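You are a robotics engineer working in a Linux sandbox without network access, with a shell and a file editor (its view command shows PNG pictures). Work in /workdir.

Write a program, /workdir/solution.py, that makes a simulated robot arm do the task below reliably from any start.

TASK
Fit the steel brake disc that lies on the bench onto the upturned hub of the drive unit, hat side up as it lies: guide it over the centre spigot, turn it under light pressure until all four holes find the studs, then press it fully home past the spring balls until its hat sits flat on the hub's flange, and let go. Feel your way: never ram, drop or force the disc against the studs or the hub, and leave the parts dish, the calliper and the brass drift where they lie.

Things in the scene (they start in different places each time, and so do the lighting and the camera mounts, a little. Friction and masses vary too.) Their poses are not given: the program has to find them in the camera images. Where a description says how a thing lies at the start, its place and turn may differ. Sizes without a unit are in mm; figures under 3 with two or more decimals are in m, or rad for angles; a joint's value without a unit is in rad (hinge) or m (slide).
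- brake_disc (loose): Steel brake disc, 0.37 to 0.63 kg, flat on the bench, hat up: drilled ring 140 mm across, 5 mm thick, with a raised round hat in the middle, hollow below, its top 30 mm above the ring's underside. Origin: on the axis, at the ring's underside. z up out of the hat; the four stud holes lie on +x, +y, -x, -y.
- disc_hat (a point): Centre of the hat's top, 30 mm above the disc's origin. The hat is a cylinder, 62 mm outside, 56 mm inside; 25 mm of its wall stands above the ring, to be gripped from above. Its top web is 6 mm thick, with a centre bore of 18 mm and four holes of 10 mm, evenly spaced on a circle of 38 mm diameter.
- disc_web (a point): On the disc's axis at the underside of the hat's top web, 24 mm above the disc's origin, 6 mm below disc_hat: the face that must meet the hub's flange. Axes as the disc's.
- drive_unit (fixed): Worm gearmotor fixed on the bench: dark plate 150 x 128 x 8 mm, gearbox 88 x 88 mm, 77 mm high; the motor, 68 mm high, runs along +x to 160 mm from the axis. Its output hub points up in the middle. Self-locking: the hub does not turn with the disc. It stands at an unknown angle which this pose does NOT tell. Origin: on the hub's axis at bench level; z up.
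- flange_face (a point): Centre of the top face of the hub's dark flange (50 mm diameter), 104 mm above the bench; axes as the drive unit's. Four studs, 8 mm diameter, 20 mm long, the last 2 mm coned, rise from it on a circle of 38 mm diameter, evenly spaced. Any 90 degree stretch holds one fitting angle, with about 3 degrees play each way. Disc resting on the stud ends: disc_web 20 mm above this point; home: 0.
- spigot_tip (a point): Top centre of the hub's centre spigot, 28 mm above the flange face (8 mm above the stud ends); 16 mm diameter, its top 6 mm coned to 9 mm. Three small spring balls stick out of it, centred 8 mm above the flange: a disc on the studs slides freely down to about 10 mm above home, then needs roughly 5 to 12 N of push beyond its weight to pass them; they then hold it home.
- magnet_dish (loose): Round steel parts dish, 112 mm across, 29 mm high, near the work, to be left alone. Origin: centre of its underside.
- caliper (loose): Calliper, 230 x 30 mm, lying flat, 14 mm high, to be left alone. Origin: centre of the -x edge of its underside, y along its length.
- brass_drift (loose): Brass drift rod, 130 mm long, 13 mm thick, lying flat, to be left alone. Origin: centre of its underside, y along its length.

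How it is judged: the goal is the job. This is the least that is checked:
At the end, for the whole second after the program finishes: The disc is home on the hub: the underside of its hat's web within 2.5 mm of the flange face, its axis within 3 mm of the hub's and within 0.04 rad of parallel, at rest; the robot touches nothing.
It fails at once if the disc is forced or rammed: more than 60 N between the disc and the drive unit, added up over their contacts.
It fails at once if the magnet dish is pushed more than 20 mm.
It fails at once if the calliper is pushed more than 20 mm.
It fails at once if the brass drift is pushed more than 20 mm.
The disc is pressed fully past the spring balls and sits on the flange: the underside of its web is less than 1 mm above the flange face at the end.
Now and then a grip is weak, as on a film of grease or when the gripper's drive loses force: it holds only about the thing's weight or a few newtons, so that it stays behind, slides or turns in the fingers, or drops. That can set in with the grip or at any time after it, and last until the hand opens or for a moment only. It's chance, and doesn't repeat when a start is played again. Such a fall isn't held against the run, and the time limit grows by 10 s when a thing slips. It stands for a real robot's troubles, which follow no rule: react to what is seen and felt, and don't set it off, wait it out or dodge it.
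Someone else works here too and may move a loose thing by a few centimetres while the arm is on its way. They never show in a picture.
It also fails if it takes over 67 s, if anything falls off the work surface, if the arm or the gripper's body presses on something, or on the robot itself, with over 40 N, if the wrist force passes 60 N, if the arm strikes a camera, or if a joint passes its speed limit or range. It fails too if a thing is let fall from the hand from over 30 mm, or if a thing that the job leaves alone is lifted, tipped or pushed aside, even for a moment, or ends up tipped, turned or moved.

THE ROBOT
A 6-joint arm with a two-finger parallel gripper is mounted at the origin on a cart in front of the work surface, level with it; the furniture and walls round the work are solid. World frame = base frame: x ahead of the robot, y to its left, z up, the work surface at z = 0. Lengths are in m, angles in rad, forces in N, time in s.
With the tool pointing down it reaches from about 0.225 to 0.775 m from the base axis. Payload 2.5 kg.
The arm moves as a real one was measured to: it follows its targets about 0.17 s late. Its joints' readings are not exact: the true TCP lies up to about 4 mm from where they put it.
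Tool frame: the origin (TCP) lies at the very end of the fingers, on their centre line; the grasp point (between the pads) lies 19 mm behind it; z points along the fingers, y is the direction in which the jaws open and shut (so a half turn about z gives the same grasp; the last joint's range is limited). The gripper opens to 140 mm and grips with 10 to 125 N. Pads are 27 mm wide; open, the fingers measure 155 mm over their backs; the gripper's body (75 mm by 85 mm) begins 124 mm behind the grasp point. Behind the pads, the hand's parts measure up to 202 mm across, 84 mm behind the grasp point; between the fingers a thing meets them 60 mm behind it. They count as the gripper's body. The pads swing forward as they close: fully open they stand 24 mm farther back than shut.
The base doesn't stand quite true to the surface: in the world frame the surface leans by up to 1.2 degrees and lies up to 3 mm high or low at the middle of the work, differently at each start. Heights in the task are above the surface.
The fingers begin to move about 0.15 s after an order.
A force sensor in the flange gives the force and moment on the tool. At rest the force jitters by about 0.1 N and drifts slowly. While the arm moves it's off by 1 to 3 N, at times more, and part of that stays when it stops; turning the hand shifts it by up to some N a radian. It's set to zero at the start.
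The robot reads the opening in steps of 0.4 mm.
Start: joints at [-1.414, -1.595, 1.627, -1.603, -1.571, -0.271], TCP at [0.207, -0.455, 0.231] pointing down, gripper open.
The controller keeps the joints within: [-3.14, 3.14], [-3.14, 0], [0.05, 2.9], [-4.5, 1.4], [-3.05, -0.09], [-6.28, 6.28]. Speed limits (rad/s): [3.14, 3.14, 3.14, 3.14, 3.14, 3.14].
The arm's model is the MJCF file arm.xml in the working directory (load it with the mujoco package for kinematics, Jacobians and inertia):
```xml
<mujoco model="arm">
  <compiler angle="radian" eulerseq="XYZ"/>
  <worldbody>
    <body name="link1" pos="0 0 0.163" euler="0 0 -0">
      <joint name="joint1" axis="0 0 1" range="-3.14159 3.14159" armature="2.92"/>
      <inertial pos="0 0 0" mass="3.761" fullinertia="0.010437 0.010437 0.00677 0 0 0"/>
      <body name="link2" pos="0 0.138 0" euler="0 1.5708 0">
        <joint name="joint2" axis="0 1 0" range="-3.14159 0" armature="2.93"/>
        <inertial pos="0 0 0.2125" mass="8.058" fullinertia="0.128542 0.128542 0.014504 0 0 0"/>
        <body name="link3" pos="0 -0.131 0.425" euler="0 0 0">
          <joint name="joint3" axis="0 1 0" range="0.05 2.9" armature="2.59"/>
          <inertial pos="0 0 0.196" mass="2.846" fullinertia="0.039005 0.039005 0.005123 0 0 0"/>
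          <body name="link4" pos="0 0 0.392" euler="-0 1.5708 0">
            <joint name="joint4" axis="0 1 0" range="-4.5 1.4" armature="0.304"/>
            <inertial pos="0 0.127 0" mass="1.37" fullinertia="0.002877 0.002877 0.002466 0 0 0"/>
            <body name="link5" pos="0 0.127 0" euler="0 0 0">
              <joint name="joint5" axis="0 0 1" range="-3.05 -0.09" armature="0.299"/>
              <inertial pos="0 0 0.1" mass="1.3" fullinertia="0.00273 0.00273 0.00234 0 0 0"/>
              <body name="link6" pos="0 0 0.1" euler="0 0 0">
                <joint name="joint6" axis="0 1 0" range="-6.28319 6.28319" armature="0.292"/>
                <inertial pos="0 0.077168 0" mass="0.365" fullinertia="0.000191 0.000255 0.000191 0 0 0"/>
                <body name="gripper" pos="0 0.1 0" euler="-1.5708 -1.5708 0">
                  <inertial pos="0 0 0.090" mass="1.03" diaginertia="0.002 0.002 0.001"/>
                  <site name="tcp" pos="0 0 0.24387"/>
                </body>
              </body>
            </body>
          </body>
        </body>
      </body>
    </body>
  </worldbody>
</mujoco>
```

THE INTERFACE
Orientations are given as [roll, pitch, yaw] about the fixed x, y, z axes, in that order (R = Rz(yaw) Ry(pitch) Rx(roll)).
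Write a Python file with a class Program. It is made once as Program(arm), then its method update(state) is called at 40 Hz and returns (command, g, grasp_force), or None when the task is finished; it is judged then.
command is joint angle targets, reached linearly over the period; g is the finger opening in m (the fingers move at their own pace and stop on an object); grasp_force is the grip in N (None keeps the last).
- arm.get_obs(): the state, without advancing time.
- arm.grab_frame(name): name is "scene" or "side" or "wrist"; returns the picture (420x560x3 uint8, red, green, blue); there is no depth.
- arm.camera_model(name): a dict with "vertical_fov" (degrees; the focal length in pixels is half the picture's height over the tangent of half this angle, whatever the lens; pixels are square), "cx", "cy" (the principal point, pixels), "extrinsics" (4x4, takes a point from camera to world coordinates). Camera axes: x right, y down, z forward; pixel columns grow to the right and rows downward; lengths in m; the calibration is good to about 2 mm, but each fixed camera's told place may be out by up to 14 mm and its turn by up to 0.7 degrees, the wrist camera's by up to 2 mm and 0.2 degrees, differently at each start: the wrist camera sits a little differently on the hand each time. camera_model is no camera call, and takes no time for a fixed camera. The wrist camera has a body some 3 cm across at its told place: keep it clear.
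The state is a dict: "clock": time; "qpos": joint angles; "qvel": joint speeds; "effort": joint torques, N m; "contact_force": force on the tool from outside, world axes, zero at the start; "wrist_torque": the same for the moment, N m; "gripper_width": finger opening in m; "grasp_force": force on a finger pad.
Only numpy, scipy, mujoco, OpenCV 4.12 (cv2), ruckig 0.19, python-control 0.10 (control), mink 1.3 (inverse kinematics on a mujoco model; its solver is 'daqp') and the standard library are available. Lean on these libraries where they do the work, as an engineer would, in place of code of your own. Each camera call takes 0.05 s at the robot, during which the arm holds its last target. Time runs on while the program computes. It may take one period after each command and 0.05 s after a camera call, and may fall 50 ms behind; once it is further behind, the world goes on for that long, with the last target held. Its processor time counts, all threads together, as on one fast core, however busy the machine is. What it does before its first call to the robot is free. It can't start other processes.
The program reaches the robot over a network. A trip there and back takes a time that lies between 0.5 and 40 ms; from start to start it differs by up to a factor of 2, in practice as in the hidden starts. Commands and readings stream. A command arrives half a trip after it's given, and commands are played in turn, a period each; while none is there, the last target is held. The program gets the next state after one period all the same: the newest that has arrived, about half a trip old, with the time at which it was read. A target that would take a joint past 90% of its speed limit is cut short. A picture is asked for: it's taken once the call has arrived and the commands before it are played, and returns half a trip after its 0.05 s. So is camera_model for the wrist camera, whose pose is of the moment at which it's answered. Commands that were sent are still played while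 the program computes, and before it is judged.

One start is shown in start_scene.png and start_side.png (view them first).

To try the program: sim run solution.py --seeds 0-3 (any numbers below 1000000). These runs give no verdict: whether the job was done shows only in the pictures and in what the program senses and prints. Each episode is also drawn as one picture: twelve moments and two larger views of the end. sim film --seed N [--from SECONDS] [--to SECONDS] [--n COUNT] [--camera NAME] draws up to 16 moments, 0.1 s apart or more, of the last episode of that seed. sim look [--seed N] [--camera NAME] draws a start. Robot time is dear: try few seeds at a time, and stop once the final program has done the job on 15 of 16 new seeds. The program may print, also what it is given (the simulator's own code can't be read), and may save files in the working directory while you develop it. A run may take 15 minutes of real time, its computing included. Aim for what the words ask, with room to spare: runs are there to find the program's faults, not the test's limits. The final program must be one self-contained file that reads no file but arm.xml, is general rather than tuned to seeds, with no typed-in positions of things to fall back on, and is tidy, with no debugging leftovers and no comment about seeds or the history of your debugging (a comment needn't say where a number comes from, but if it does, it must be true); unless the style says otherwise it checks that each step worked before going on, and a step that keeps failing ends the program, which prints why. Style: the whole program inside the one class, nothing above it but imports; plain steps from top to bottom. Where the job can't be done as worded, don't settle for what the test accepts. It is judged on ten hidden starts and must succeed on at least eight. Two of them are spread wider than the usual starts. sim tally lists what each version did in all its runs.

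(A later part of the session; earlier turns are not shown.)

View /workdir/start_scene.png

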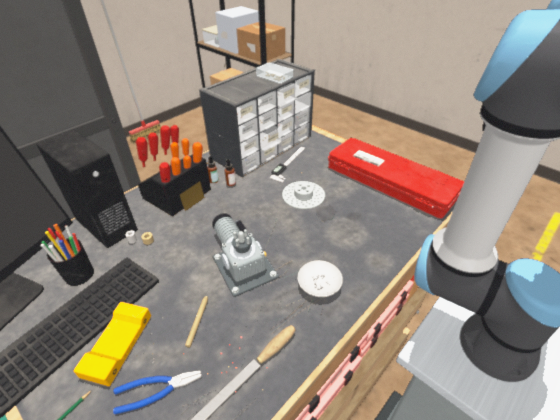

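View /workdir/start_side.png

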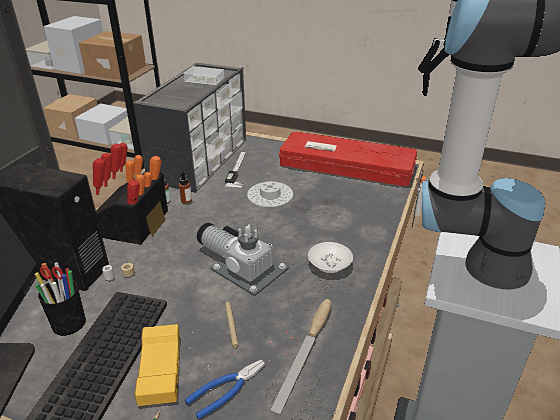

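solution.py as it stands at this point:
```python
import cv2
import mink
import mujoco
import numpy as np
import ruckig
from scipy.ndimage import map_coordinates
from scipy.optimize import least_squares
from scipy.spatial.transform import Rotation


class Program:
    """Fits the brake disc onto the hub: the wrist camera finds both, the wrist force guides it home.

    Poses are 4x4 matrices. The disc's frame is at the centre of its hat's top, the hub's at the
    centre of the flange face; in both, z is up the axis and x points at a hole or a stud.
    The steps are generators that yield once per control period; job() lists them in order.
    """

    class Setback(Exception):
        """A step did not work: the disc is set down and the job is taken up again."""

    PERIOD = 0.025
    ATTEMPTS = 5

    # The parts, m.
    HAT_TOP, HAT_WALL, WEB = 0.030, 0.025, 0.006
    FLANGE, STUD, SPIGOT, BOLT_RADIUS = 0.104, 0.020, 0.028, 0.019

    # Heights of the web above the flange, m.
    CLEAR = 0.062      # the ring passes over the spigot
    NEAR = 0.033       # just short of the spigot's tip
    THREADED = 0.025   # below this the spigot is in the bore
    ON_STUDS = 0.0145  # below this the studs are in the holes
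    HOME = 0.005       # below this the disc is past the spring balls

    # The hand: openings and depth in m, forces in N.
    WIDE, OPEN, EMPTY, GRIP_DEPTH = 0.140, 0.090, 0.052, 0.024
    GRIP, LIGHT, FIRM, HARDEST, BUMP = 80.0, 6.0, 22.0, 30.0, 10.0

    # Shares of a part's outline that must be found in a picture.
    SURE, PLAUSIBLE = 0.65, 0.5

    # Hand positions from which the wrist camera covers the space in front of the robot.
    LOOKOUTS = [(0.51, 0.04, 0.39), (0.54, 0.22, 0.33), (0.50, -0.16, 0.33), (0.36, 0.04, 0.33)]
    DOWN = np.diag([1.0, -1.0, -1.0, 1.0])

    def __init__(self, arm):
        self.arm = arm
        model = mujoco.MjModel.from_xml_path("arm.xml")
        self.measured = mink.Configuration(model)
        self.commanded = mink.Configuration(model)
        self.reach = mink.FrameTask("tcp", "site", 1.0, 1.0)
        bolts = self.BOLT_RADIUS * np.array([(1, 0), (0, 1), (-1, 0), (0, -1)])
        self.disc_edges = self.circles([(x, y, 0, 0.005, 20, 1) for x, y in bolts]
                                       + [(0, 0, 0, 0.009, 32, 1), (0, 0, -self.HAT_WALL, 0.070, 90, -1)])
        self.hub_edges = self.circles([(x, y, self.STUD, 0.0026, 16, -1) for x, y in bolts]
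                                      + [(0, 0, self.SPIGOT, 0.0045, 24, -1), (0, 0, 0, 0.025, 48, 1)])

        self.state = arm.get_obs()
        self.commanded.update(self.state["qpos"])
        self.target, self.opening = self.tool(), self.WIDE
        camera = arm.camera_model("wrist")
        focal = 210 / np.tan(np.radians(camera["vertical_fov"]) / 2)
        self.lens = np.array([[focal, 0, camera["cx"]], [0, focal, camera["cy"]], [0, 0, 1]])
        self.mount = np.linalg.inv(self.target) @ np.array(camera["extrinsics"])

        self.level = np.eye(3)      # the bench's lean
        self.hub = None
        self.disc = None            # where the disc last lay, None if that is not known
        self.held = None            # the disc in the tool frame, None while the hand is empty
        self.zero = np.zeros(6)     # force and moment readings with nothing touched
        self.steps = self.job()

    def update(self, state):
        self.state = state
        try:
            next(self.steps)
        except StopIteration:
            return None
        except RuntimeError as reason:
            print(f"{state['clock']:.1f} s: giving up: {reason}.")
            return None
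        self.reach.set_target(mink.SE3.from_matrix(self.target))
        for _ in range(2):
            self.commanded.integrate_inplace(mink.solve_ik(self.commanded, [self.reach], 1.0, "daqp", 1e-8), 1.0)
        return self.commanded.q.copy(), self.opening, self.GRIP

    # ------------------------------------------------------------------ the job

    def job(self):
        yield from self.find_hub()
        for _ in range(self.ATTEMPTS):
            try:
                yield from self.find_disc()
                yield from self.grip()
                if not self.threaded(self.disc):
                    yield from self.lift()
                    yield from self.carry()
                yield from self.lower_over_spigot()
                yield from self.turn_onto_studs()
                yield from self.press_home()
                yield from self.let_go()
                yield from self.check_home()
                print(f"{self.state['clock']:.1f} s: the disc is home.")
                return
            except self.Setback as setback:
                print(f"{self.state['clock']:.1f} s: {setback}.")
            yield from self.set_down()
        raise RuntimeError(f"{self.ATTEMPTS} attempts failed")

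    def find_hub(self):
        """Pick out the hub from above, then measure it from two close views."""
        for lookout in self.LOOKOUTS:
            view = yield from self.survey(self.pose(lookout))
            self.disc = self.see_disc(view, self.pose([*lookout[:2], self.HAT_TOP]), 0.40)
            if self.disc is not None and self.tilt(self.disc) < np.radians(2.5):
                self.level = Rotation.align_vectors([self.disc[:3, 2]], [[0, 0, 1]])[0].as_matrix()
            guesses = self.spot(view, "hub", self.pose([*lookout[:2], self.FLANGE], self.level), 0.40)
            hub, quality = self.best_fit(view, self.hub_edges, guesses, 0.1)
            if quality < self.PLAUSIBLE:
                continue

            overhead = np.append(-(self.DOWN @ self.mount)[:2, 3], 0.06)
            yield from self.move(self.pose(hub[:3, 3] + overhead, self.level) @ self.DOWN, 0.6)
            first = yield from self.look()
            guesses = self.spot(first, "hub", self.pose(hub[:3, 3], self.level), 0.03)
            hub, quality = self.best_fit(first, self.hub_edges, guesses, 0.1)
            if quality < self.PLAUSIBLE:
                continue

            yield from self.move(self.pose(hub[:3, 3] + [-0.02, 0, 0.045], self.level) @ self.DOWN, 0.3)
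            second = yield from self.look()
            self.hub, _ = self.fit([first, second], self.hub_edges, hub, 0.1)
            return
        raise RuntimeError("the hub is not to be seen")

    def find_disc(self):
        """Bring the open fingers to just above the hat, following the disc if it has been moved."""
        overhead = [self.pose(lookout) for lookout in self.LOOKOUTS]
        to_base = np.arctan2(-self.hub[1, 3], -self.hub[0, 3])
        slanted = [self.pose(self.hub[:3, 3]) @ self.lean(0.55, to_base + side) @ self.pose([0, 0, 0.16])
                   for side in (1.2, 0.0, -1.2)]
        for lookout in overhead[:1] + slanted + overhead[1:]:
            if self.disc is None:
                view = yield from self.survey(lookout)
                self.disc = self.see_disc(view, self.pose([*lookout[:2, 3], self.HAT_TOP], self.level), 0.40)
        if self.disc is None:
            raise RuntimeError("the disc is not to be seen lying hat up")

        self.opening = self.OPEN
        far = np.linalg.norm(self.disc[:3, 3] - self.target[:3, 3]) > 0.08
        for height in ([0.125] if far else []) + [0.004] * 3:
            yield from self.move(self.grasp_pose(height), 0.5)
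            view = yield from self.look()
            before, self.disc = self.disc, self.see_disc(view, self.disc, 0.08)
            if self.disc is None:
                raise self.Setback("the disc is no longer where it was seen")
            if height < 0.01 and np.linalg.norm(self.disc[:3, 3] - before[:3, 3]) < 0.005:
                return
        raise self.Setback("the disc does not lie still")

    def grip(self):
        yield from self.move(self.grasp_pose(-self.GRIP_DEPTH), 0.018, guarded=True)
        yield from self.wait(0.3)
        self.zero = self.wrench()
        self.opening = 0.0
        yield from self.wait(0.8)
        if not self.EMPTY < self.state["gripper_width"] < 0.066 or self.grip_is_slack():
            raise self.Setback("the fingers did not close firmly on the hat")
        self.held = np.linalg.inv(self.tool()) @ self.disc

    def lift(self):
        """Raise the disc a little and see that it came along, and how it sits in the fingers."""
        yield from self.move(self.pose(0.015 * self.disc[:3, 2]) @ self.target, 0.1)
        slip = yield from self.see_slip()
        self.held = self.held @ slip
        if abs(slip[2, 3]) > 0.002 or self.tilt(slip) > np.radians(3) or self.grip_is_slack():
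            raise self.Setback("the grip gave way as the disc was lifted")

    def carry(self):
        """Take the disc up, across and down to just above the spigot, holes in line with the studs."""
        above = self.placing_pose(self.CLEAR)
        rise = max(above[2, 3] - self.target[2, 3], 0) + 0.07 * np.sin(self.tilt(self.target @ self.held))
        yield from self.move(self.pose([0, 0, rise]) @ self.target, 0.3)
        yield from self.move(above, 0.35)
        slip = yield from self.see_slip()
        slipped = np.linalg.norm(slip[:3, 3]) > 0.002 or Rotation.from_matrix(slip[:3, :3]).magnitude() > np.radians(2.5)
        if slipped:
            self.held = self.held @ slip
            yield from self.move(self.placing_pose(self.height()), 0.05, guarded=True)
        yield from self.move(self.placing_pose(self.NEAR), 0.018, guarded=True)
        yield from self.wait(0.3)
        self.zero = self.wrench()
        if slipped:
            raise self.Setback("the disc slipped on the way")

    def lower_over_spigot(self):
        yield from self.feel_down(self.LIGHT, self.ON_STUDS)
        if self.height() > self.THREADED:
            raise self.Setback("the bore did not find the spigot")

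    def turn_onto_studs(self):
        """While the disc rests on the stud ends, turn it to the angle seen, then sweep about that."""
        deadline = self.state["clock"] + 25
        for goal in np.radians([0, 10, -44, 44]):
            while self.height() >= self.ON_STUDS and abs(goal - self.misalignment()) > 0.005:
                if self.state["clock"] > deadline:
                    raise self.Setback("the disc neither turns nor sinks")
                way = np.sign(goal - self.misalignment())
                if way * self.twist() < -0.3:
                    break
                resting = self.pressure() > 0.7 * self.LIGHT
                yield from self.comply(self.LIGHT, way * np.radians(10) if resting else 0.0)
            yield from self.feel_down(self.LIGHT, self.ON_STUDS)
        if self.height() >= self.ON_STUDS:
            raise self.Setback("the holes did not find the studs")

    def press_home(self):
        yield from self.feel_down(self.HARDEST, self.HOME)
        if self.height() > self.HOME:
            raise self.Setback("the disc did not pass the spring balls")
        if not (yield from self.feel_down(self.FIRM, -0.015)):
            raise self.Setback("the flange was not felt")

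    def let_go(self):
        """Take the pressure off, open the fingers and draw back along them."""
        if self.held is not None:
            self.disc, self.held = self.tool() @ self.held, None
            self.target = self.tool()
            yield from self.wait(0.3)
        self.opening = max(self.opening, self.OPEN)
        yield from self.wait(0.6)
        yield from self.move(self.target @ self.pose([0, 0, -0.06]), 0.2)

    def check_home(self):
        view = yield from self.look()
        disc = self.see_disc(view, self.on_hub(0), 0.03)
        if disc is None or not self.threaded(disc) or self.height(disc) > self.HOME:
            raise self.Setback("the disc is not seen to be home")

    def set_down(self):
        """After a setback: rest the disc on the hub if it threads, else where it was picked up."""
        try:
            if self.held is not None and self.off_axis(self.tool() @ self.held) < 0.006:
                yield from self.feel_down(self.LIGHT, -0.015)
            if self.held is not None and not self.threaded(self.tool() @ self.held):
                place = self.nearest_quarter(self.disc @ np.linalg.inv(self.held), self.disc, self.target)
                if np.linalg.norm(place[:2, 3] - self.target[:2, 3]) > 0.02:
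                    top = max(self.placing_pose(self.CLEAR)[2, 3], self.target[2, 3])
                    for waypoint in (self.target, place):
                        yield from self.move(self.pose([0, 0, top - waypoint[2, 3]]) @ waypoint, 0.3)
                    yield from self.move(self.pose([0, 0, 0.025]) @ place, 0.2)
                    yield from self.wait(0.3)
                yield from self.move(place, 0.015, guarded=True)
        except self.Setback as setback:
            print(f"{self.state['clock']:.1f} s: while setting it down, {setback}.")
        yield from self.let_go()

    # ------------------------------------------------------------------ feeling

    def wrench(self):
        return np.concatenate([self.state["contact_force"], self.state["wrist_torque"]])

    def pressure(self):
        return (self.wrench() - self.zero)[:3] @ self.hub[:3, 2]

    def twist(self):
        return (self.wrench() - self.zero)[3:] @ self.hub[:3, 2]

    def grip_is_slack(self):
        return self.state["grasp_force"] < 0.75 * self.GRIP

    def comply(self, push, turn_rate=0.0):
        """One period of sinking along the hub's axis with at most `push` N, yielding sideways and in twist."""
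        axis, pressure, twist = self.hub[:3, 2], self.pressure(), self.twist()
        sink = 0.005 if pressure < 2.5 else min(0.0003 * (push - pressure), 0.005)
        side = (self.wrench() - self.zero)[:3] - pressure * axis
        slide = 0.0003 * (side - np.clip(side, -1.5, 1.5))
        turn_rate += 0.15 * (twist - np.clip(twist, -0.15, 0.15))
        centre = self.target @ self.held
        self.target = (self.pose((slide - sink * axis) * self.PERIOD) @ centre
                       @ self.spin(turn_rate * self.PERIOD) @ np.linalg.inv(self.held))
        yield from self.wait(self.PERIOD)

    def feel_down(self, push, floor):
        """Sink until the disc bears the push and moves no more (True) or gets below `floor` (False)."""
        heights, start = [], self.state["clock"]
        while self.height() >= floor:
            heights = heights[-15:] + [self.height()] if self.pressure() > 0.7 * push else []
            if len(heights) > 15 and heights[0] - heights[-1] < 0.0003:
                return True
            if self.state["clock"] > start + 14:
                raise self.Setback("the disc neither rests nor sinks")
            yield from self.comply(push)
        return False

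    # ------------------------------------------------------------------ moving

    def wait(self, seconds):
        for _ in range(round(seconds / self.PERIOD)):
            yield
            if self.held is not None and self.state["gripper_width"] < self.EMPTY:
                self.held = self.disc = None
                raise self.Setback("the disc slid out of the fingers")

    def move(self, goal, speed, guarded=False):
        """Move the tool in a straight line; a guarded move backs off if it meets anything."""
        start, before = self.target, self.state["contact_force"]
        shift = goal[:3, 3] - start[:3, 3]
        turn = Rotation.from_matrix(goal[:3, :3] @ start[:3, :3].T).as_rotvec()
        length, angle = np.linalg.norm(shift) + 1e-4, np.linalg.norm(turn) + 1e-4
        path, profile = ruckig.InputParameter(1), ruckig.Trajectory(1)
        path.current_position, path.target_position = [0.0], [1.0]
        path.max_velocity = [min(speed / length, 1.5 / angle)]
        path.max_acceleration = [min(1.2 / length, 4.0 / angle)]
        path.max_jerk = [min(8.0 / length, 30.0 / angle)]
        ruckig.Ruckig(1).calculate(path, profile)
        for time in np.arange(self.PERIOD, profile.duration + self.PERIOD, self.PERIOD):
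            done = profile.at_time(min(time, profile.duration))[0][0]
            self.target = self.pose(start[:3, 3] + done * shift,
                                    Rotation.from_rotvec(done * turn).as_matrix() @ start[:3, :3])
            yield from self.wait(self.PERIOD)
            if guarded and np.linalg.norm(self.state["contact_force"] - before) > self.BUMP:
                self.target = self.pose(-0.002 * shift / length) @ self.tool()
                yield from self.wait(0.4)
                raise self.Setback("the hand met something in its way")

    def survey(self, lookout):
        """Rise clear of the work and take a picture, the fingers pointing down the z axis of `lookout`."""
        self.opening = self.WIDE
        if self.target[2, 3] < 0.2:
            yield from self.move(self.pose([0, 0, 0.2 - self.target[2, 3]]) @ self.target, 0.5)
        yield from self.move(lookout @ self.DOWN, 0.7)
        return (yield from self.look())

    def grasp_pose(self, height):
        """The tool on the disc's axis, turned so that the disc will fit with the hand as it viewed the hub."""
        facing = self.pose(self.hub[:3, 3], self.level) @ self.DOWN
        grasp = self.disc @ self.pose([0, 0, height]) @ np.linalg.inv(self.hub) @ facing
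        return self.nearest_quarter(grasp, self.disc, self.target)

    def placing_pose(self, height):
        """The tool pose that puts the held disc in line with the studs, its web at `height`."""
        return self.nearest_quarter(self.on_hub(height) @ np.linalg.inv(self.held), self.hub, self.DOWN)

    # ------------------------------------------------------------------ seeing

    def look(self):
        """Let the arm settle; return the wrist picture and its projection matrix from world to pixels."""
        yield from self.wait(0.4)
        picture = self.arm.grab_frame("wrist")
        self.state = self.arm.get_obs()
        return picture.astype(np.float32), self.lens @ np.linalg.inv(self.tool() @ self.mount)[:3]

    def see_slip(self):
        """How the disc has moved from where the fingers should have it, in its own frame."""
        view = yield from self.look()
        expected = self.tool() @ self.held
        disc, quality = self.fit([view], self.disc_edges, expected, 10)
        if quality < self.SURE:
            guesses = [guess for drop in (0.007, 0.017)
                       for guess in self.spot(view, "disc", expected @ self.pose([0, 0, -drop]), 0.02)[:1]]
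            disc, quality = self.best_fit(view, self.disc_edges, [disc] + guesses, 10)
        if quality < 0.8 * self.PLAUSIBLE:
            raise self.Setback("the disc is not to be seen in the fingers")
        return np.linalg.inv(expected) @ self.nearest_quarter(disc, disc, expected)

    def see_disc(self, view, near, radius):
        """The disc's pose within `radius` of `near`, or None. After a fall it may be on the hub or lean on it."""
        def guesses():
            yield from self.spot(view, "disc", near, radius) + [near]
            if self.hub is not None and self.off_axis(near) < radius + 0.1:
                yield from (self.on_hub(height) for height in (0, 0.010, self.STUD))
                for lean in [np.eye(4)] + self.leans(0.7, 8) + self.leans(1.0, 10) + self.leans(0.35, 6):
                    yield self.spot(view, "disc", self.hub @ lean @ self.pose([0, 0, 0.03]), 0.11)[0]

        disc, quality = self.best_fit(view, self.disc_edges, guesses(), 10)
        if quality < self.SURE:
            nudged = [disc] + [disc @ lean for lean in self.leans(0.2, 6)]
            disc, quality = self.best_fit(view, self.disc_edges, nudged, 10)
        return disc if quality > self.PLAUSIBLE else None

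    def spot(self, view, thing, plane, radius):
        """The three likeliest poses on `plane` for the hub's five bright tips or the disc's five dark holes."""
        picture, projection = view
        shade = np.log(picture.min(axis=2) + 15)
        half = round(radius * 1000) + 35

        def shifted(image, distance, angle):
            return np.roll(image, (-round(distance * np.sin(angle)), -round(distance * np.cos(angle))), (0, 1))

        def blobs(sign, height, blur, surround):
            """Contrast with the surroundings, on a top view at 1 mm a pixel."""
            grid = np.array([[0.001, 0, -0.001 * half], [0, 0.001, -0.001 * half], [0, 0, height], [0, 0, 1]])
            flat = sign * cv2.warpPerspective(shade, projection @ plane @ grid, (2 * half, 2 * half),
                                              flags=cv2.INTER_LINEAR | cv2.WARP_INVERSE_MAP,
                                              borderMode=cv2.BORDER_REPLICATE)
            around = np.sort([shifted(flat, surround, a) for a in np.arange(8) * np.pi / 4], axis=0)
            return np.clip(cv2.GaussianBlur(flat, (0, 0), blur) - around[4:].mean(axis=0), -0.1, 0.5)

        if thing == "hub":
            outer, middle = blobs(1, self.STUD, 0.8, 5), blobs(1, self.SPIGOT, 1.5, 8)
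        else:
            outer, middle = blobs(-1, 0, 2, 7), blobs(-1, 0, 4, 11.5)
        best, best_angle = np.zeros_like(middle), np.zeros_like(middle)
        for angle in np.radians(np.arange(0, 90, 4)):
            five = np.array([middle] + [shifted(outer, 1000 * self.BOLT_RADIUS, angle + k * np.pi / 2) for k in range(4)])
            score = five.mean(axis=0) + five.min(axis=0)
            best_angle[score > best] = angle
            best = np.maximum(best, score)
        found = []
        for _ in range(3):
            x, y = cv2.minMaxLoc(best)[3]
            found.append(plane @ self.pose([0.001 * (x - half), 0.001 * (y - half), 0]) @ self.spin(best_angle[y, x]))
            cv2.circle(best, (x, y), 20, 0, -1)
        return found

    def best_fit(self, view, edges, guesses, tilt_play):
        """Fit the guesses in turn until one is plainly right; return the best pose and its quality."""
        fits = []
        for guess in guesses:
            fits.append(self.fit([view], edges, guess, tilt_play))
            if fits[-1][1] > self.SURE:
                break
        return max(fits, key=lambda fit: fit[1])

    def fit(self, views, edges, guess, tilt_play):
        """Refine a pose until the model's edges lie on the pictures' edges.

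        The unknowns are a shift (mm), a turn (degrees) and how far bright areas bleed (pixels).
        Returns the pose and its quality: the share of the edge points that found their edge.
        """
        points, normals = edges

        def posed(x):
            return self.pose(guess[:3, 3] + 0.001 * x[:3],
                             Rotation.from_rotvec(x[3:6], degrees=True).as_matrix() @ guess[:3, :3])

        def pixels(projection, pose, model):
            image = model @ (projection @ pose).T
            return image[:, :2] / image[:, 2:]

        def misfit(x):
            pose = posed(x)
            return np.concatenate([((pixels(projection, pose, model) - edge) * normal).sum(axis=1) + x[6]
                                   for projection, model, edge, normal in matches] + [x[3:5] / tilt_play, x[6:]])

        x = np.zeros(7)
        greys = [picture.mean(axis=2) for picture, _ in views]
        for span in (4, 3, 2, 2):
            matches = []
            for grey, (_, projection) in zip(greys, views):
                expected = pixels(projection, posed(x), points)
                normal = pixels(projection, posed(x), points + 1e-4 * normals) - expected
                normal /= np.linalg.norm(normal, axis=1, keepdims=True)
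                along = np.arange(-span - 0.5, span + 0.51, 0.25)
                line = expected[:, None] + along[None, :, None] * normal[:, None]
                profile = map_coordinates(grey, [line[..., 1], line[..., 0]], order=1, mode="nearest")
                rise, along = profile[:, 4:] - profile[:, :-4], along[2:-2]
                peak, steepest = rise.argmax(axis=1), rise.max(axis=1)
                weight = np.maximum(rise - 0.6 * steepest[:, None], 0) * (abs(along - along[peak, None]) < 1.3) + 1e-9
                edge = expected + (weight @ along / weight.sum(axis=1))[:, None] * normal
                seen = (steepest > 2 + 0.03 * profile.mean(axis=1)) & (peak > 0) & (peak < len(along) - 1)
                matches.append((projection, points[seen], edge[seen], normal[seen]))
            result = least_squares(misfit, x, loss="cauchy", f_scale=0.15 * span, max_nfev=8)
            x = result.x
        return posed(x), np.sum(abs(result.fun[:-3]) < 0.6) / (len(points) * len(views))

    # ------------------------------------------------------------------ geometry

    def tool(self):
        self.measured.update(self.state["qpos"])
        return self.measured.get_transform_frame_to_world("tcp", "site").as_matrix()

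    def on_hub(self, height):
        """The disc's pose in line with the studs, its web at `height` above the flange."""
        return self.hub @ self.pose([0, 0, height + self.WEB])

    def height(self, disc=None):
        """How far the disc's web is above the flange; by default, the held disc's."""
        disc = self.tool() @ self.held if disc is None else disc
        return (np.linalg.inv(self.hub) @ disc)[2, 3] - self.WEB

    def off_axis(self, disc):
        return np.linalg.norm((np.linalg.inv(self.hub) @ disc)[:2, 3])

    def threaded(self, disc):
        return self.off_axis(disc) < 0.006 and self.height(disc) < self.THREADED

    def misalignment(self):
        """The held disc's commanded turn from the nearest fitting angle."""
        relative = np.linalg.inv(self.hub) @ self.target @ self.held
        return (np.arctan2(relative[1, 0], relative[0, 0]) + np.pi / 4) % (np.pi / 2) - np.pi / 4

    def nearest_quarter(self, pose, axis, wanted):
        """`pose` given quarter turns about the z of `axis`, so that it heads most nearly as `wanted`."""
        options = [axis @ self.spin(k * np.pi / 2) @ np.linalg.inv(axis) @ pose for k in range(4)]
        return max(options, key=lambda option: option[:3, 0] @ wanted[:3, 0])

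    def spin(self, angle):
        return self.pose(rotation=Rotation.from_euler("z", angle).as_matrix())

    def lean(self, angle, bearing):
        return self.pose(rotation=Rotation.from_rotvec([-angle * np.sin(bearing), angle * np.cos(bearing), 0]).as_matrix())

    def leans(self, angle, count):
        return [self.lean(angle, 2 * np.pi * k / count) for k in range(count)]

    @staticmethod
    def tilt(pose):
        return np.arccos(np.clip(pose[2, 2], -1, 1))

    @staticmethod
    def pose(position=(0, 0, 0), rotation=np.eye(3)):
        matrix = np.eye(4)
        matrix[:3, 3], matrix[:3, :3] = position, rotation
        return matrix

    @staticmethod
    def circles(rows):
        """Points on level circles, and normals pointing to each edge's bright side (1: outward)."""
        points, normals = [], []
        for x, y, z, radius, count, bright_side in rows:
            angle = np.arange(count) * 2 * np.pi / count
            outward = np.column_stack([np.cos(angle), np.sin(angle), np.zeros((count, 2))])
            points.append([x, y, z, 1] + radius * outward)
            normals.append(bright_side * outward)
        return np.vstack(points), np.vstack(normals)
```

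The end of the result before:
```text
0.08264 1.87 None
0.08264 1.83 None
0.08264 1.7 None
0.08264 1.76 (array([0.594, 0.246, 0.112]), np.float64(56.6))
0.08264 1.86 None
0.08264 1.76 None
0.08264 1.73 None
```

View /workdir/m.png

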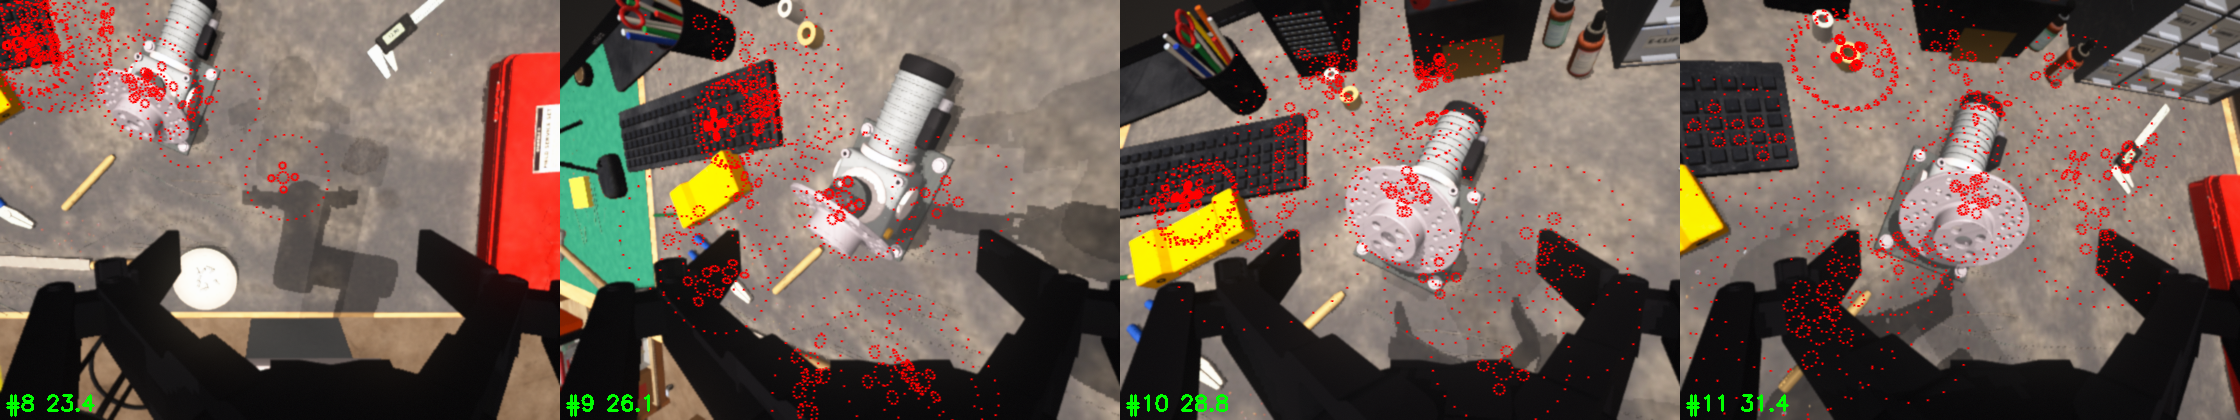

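```bash
cd /workdir; python - <<'E'
s=open('solution.py').read()
def rep(a,b):
    global s
    assert s.count(a)==1,a
    s=s.replace(a,b)
rep("""                for lean in [np.eye(4)] + self.leans(0.7, 8) + self.leans(1.0, 10) + self.leans(0.35, 6):
                    yield self.spot(view, "disc", self.hub @ lean @ self.pose([0, 0, 0.03]), 0.11)[0]
""","""                sight = (self.tool() @ self.mount - self.hub)[:3, 3]
                for angle, count, stand_off in ((0.0, 1, 0.03), (0.7, 8, 0.035), (1.0, 10, 0.045), (0.35, 6, 0.03)):
                    for lean in self.leans(angle, count):
                        plane = self.hub @ lean @ self.pose([0, 0, stand_off])
                        if plane[:3, 2] @ sight > 0.5 * np.linalg.norm(sight):
                            yield self.spot(view, "disc", plane, 0.11)[0]
""")
rep("self.lean(0.55,","self.lean(0.7,")
rep("(1.2, 0.0, -1.2)","(0.0, 1.2, -1.2)")
open('solution.py','w').write(s)
E
python mkdev.py injC.py; sim run dev.py --seeds 4; cat solution.py | sed -n 1,290p
```

```text
seed 4: ran (38.71 s, 1.22 s of it while the program computed)
  peaks (forces smoothed over 0.04 s; joint_speed as a share of its limit): {'wrist_N': 20.28, 'joint_speed': 0.68}
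  printed:
    id 0.08264
    inject 0.15 13.4667 0.14275104792071325 0.06157610323389135
    14.2 s: the disc slid out of the fingers.
    37.3 s: the disc is home.
seed 4 drawn, picture: /workdir/pics/film_31_4.png
1 run
import cv2
import mink
import mujoco
import numpy as np
import ruckig
from scipy.ndimage import map_coordinates
from scipy.optimize import least_squares
from scipy.spatial.transform import Rotation


class Program:
    """Fits the brake disc onto the hub: the wrist camera finds both, the wrist force guides it home.

    Poses are 4x4 matrices. The disc's frame is at the centre of its hat's top, the hub's at the
    centre of the flange face; in both, z is up the axis and x points at a hole or a stud.
    The steps are generators that yield once per control period; job() lists them in order.
    """

    class Setback(Exception):
        """A step did not work: the disc is set down and the job is taken up again."""

    PERIOD = 0.025
    ATTEMPTS = 5

    # The parts, m.
    HAT_TOP, HAT_WALL, WEB = 0.030, 0.025, 0.006
    FLANGE, STUD, SPIGOT, BOLT_RADIUS = 0.104, 0.020, 0.028, 0.019

    # Heights of the web above the flange, m.
    CLEAR = 0.062      # the ring passes over the spigot
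    NEAR = 0.033       # just short of the spigot's tip
    THREADED = 0.025   # below this the spigot is in the bore
    ON_STUDS = 0.0145  # below this the studs are in the holes
    HOME = 0.005       # below this the disc is past the spring balls

    # The hand: openings and depth in m, forces in N.
    WIDE, OPEN, EMPTY, GRIP_DEPTH = 0.140, 0.090, 0.052, 0.024
    GRIP, LIGHT, FIRM, HARDEST, BUMP = 80.0, 6.0, 22.0, 30.0, 10.0

    # Shares of a part's outline that must be found in a picture.
    SURE, PLAUSIBLE = 0.65, 0.5

    # Hand positions from which the wrist camera covers the space in front of the robot.
    LOOKOUTS = [(0.51, 0.04, 0.39), (0.54, 0.22, 0.33), (0.50, -0.16, 0.33), (0.36, 0.04, 0.33)]
    DOWN = np.diag([1.0, -1.0, -1.0, 1.0])

    def __init__(self, arm):
        self.arm = arm
        model = mujoco.MjModel.from_xml_path("arm.xml")
        self.measured = mink.Configuration(model)
        self.commanded = mink.Configuration(model)
        self.reach = mink.FrameTask("tcp", "site", 1.0, 1.0)
        bolts = self.BOLT_RADIUS * np.array([(1, 0), (0, 1), (-1, 0), (0, -1)])
        self.disc_edges = self.circles([(x, y, 0, 0.005, 20, 1) for x, y in bolts]
                                       + [(0, 0, 0, 0.009, 32, 1), (0, 0, -self.HAT_WALL, 0.070, 90, -1)])
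        self.hub_edges = self.circles([(x, y, self.STUD, 0.0026, 16, -1) for x, y in bolts]
                                      + [(0, 0, self.SPIGOT, 0.0045, 24, -1), (0, 0, 0, 0.025, 48, 1)])

        self.state = arm.get_obs()
        self.commanded.update(self.state["qpos"])
        self.target, self.opening = self.tool(), self.WIDE
        camera = arm.camera_model("wrist")
        focal = 210 / np.tan(np.radians(camera["vertical_fov"]) / 2)
        self.lens = np.array([[focal, 0, camera["cx"]], [0, focal, camera["cy"]], [0, 0, 1]])
        self.mount = np.linalg.inv(self.target) @ np.array(camera["extrinsics"])

        self.level = np.eye(3)      # the bench's lean
        self.hub = None
        self.disc = None            # where the disc last lay, None if that is not known
        self.held = None            # the disc in the tool frame, None while the hand is empty
        self.zero = np.zeros(6)     # force and moment readings with nothing touched
        self.steps = self.job()

    def update(self, state):
        self.state = state
        try:
            next(self.steps)
        except StopIteration:
            return None
        except RuntimeError as reason:
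            print(f"{state['clock']:.1f} s: giving up: {reason}.")
            return None
        self.reach.set_target(mink.SE3.from_matrix(self.target))
        for _ in range(2):
            self.commanded.integrate_inplace(mink.solve_ik(self.commanded, [self.reach], 1.0, "daqp", 1e-8), 1.0)
        return self.commanded.q.copy(), self.opening, self.GRIP

    # ------------------------------------------------------------------ the job

    def job(self):
        yield from self.find_hub()
        for _ in range(self.ATTEMPTS):
            try:
                yield from self.find_disc()
                yield from self.grip()
                if not self.threaded(self.disc):
                    yield from self.lift()
                    yield from self.carry()
                yield from self.lower_over_spigot()
                yield from self.turn_onto_studs()
                yield from self.press_home()
                yield from self.let_go()
                yield from self.check_home()
                print(f"{self.state['clock']:.1f} s: the disc is home.")
                return
            except self.Setback as setback:
                print(f"{self.state['clock']:.1f} s: {setback}.")
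            yield from self.set_down()
        raise RuntimeError(f"{self.ATTEMPTS} attempts failed")

    def find_hub(self):
        """Pick out the hub from above, then measure it from two close views."""
        for lookout in self.LOOKOUTS:
            view = yield from self.survey(self.pose(lookout))
            self.disc = self.see_disc(view, self.pose([*lookout[:2], self.HAT_TOP]), 0.40)
            if self.disc is not None and self.tilt(self.disc) < np.radians(2.5):
                self.level = Rotation.align_vectors([self.disc[:3, 2]], [[0, 0, 1]])[0].as_matrix()
            guesses = self.spot(view, "hub", self.pose([*lookout[:2], self.FLANGE], self.level), 0.40)
            hub, quality = self.best_fit(view, self.hub_edges, guesses, 0.1)
            if quality < self.PLAUSIBLE:
                continue

            overhead = np.append(-(self.DOWN @ self.mount)[:2, 3], 0.06)
            yield from self.move(self.pose(hub[:3, 3] + overhead, self.level) @ self.DOWN, 0.6)
            first = yield from self.look()
            guesses = self.spot(first, "hub", self.pose(hub[:3, 3], self.level), 0.03)
            hub, quality = self.best_fit(first, self.hub_edges, guesses, 0.1)
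            if quality < self.PLAUSIBLE:
                continue

            yield from self.move(self.pose(hub[:3, 3] + [-0.02, 0, 0.045], self.level) @ self.DOWN, 0.3)
            second = yield from self.look()
            self.hub, _ = self.fit([first, second], self.hub_edges, hub, 0.1)
            return
        raise RuntimeError("the hub is not to be seen")

    def find_disc(self):
        """Bring the open fingers to just above the hat, following the disc if it has been moved."""
        overhead = [self.pose(lookout) for lookout in self.LOOKOUTS]
        to_base = np.arctan2(-self.hub[1, 3], -self.hub[0, 3])
        slanted = [self.pose(self.hub[:3, 3]) @ self.lean(0.7, to_base + side) @ self.pose([0, 0, 0.16])
                   for side in (0.0, 1.2, -1.2)]
        for lookout in overhead[:1] + slanted + overhead[1:]:
            if self.disc is None:
                view = yield from self.survey(lookout)
                self.disc = self.see_disc(view, self.pose([*lookout[:2, 3], self.HAT_TOP], self.level), 0.40)
        if self.disc is None:
            raise RuntimeError("the disc is not to be seen lying hat up")

        self.opening = self.OPEN
        far = np.linalg.norm(self.disc[:3, 3] - self.target[:3, 3]) > 0.08
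        for height in ([0.125] if far else []) + [0.004] * 3:
            yield from self.move(self.grasp_pose(height), 0.5)
            view = yield from self.look()
            before, self.disc = self.disc, self.see_disc(view, self.disc, 0.08)
            if self.disc is None:
                raise self.Setback("the disc is no longer where it was seen")
            if height < 0.01 and np.linalg.norm(self.disc[:3, 3] - before[:3, 3]) < 0.005:
                return
        raise self.Setback("the disc does not lie still")

    def grip(self):
        yield from self.move(self.grasp_pose(-self.GRIP_DEPTH), 0.018, guarded=True)
        yield from self.wait(0.3)
        self.zero = self.wrench()
        self.opening = 0.0
        yield from self.wait(0.8)
        if not self.EMPTY < self.state["gripper_width"] < 0.066 or self.grip_is_slack():
            raise self.Setback("the fingers did not close firmly on the hat")
        self.held = np.linalg.inv(self.tool()) @ self.disc

    def lift(self):
        """Raise the disc a little and see that it came along, and how it sits in the fingers."""
        yield from self.move(self.pose(0.015 * self.disc[:3, 2]) @ self.target, 0.1)
        slip = yield from self.see_slip()
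        self.held = self.held @ slip
        if abs(slip[2, 3]) > 0.002 or self.tilt(slip) > np.radians(3) or self.grip_is_slack():
            raise self.Setback("the grip gave way as the disc was lifted")

    def carry(self):
        """Take the disc up, across and down to just above the spigot, holes in line with the studs."""
        above = self.placing_pose(self.CLEAR)
        rise = max(above[2, 3] - self.target[2, 3], 0) + 0.07 * np.sin(self.tilt(self.target @ self.held))
        yield from self.move(self.pose([0, 0, rise]) @ self.target, 0.3)
        yield from self.move(above, 0.35)
        slip = yield from self.see_slip()
        slipped = np.linalg.norm(slip[:3, 3]) > 0.002 or Rotation.from_matrix(slip[:3, :3]).magnitude() > np.radians(2.5)
        if slipped:
            self.held = self.held @ slip
            yield from self.move(self.placing_pose(self.height()), 0.05, guarded=True)
        yield from self.move(self.placing_pose(self.NEAR), 0.018, guarded=True)
        yield from self.wait(0.3)
        self.zero = self.wrench()
        if slipped:
            raise self.Setback("the disc slipped on the way")

    def lower_over_spigot(self):
        yield from self.feel_down(self.LIGHT, self.ON_STUDS)
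        if self.height() > self.THREADED:
            raise self.Setback("the bore did not find the spigot")

    def turn_onto_studs(self):
        """While the disc rests on the stud ends, turn it to the angle seen, then sweep about that."""
        deadline = self.state["clock"] + 25
        for goal in np.radians([0, 10, -44, 44]):
            while self.height() >= self.ON_STUDS and abs(goal - self.misalignment()) > 0.005:
                if self.state["clock"] > deadline:
                    raise self.Setback("the disc neither turns nor sinks")
                way = np.sign(goal - self.misalignment())
                if way * self.twist() < -0.3:
                    break
                resting = self.pressure() > 0.7 * self.LIGHT
                yield from self.comply(self.LIGHT, way * np.radians(10) if resting else 0.0)
            yield from self.feel_down(self.LIGHT, self.ON_STUDS)
        if self.height() >= self.ON_STUDS:
            raise self.Setback("the holes did not find the studs")

    def press_home(self):
        yield from self.feel_down(self.HARDEST, self.HOME)
        if self.height() > self.HOME:
            raise self.Setback("the disc did not pass the spring balls")
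        if not (yield from self.feel_down(self.FIRM, -0.015)):
            raise self.Setback("the flange was not felt")

    def let_go(self):
        """Take the pressure off, open the fingers and draw back along them."""
        if self.held is not None:
            self.disc, self.held = self.tool() @ self.held, None
            self.target = self.tool()
            yield from self.wait(0.3)
        self.opening = max(self.opening, self.OPEN)
        yield from self.wait(0.6)
        yield from self.move(self.target @ self.pose([0, 0, -0.06]), 0.2)

    def check_home(self):
        view = yield from self.look()
        disc = self.see_disc(view, self.on_hub(0), 0.03)
        if disc is None or not self.threaded(disc) or self.height(disc) > self.HOME:
            raise self.Setback("the disc is not seen to be home")

    def set_down(self):
        """After a setback: rest the disc on the hub if it threads, else where it was picked up."""
        try:
            if self.held is not None and self.off_axis(self.tool() @ self.held) < 0.006:
                yield from self.feel_down(self.LIGHT, -0.015)
            if self.held is not None and not self.threaded(self.tool() @ self.held):
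                place = self.nearest_quarter(self.disc @ np.linalg.inv(self.held), self.disc, self.target)
                if np.linalg.norm(place[:2, 3] - self.target[:2, 3]) > 0.02:
                    top = max(self.placing_pose(self.CLEAR)[2, 3], self.target[2, 3])
                    for waypoint in (self.target, place):
                        yield from self.move(self.pose([0, 0, top - waypoint[2, 3]]) @ waypoint, 0.3)
                    yield from self.move(self.pose([0, 0, 0.025]) @ place, 0.2)
                    yield from self.wait(0.3)
                yield from self.move(place, 0.015, guarded=True)
        except self.Setback as setback:
            print(f"{self.state['clock']:.1f} s: while setting it down, {setback}.")
        yield from self.let_go()

    # ------------------------------------------------------------------ feeling

    def wrench(self):
        return np.concatenate([self.state["contact_force"], self.state["wrist_torque"]])

    def pressure(self):
        return (self.wrench() - self.zero)[:3] @ self.hub[:3, 2]

    def twist(self):
        return (self.wrench() - self.zero)[3:] @ self.hub[:3, 2]

    def grip_is_slack(self):
        return self.state["grasp_force"] < 0.75 * self.GRIP

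    def comply(self, push, turn_rate=0.0):
        """One period of sinking along the hub's axis with at most `push` N, yielding sideways and in twist."""
        axis, pressure, twist = self.hub[:3, 2], self.pressure(), self.twist()
        sink = 0.005 if pressure < 2.5 else min(0.0003 * (push - pressure), 0.005)
        side = (self.wrench() - self.zero)[:3] - pressure * axis
        slide = 0.0003 * (side - np.clip(side, -1.5, 1.5))
        turn_rate += 0.15 * (twist - np.clip(twist, -0.15, 0.15))
        centre = self.target @ self.held
        self.target = (self.pose((slide - sink * axis) * self.PERIOD) @ centre
                       @ self.spin(turn_rate * self.PERIOD) @ np.linalg.inv(self.held))
        yield from self.wait(self.PERIOD)

    def feel_down(self, push, floor):
        """Sink until the disc bears the push and moves no more (True) or gets below `floor` (False)."""
        heights, start = [], self.state["clock"]
        while self.height() >= floor:
            heights = heights[-15:] + [self.height()] if self.pressure() > 0.7 * push else []
            if len(heights) > 15 and heights[0] - heights[-1] < 0.0003:
```

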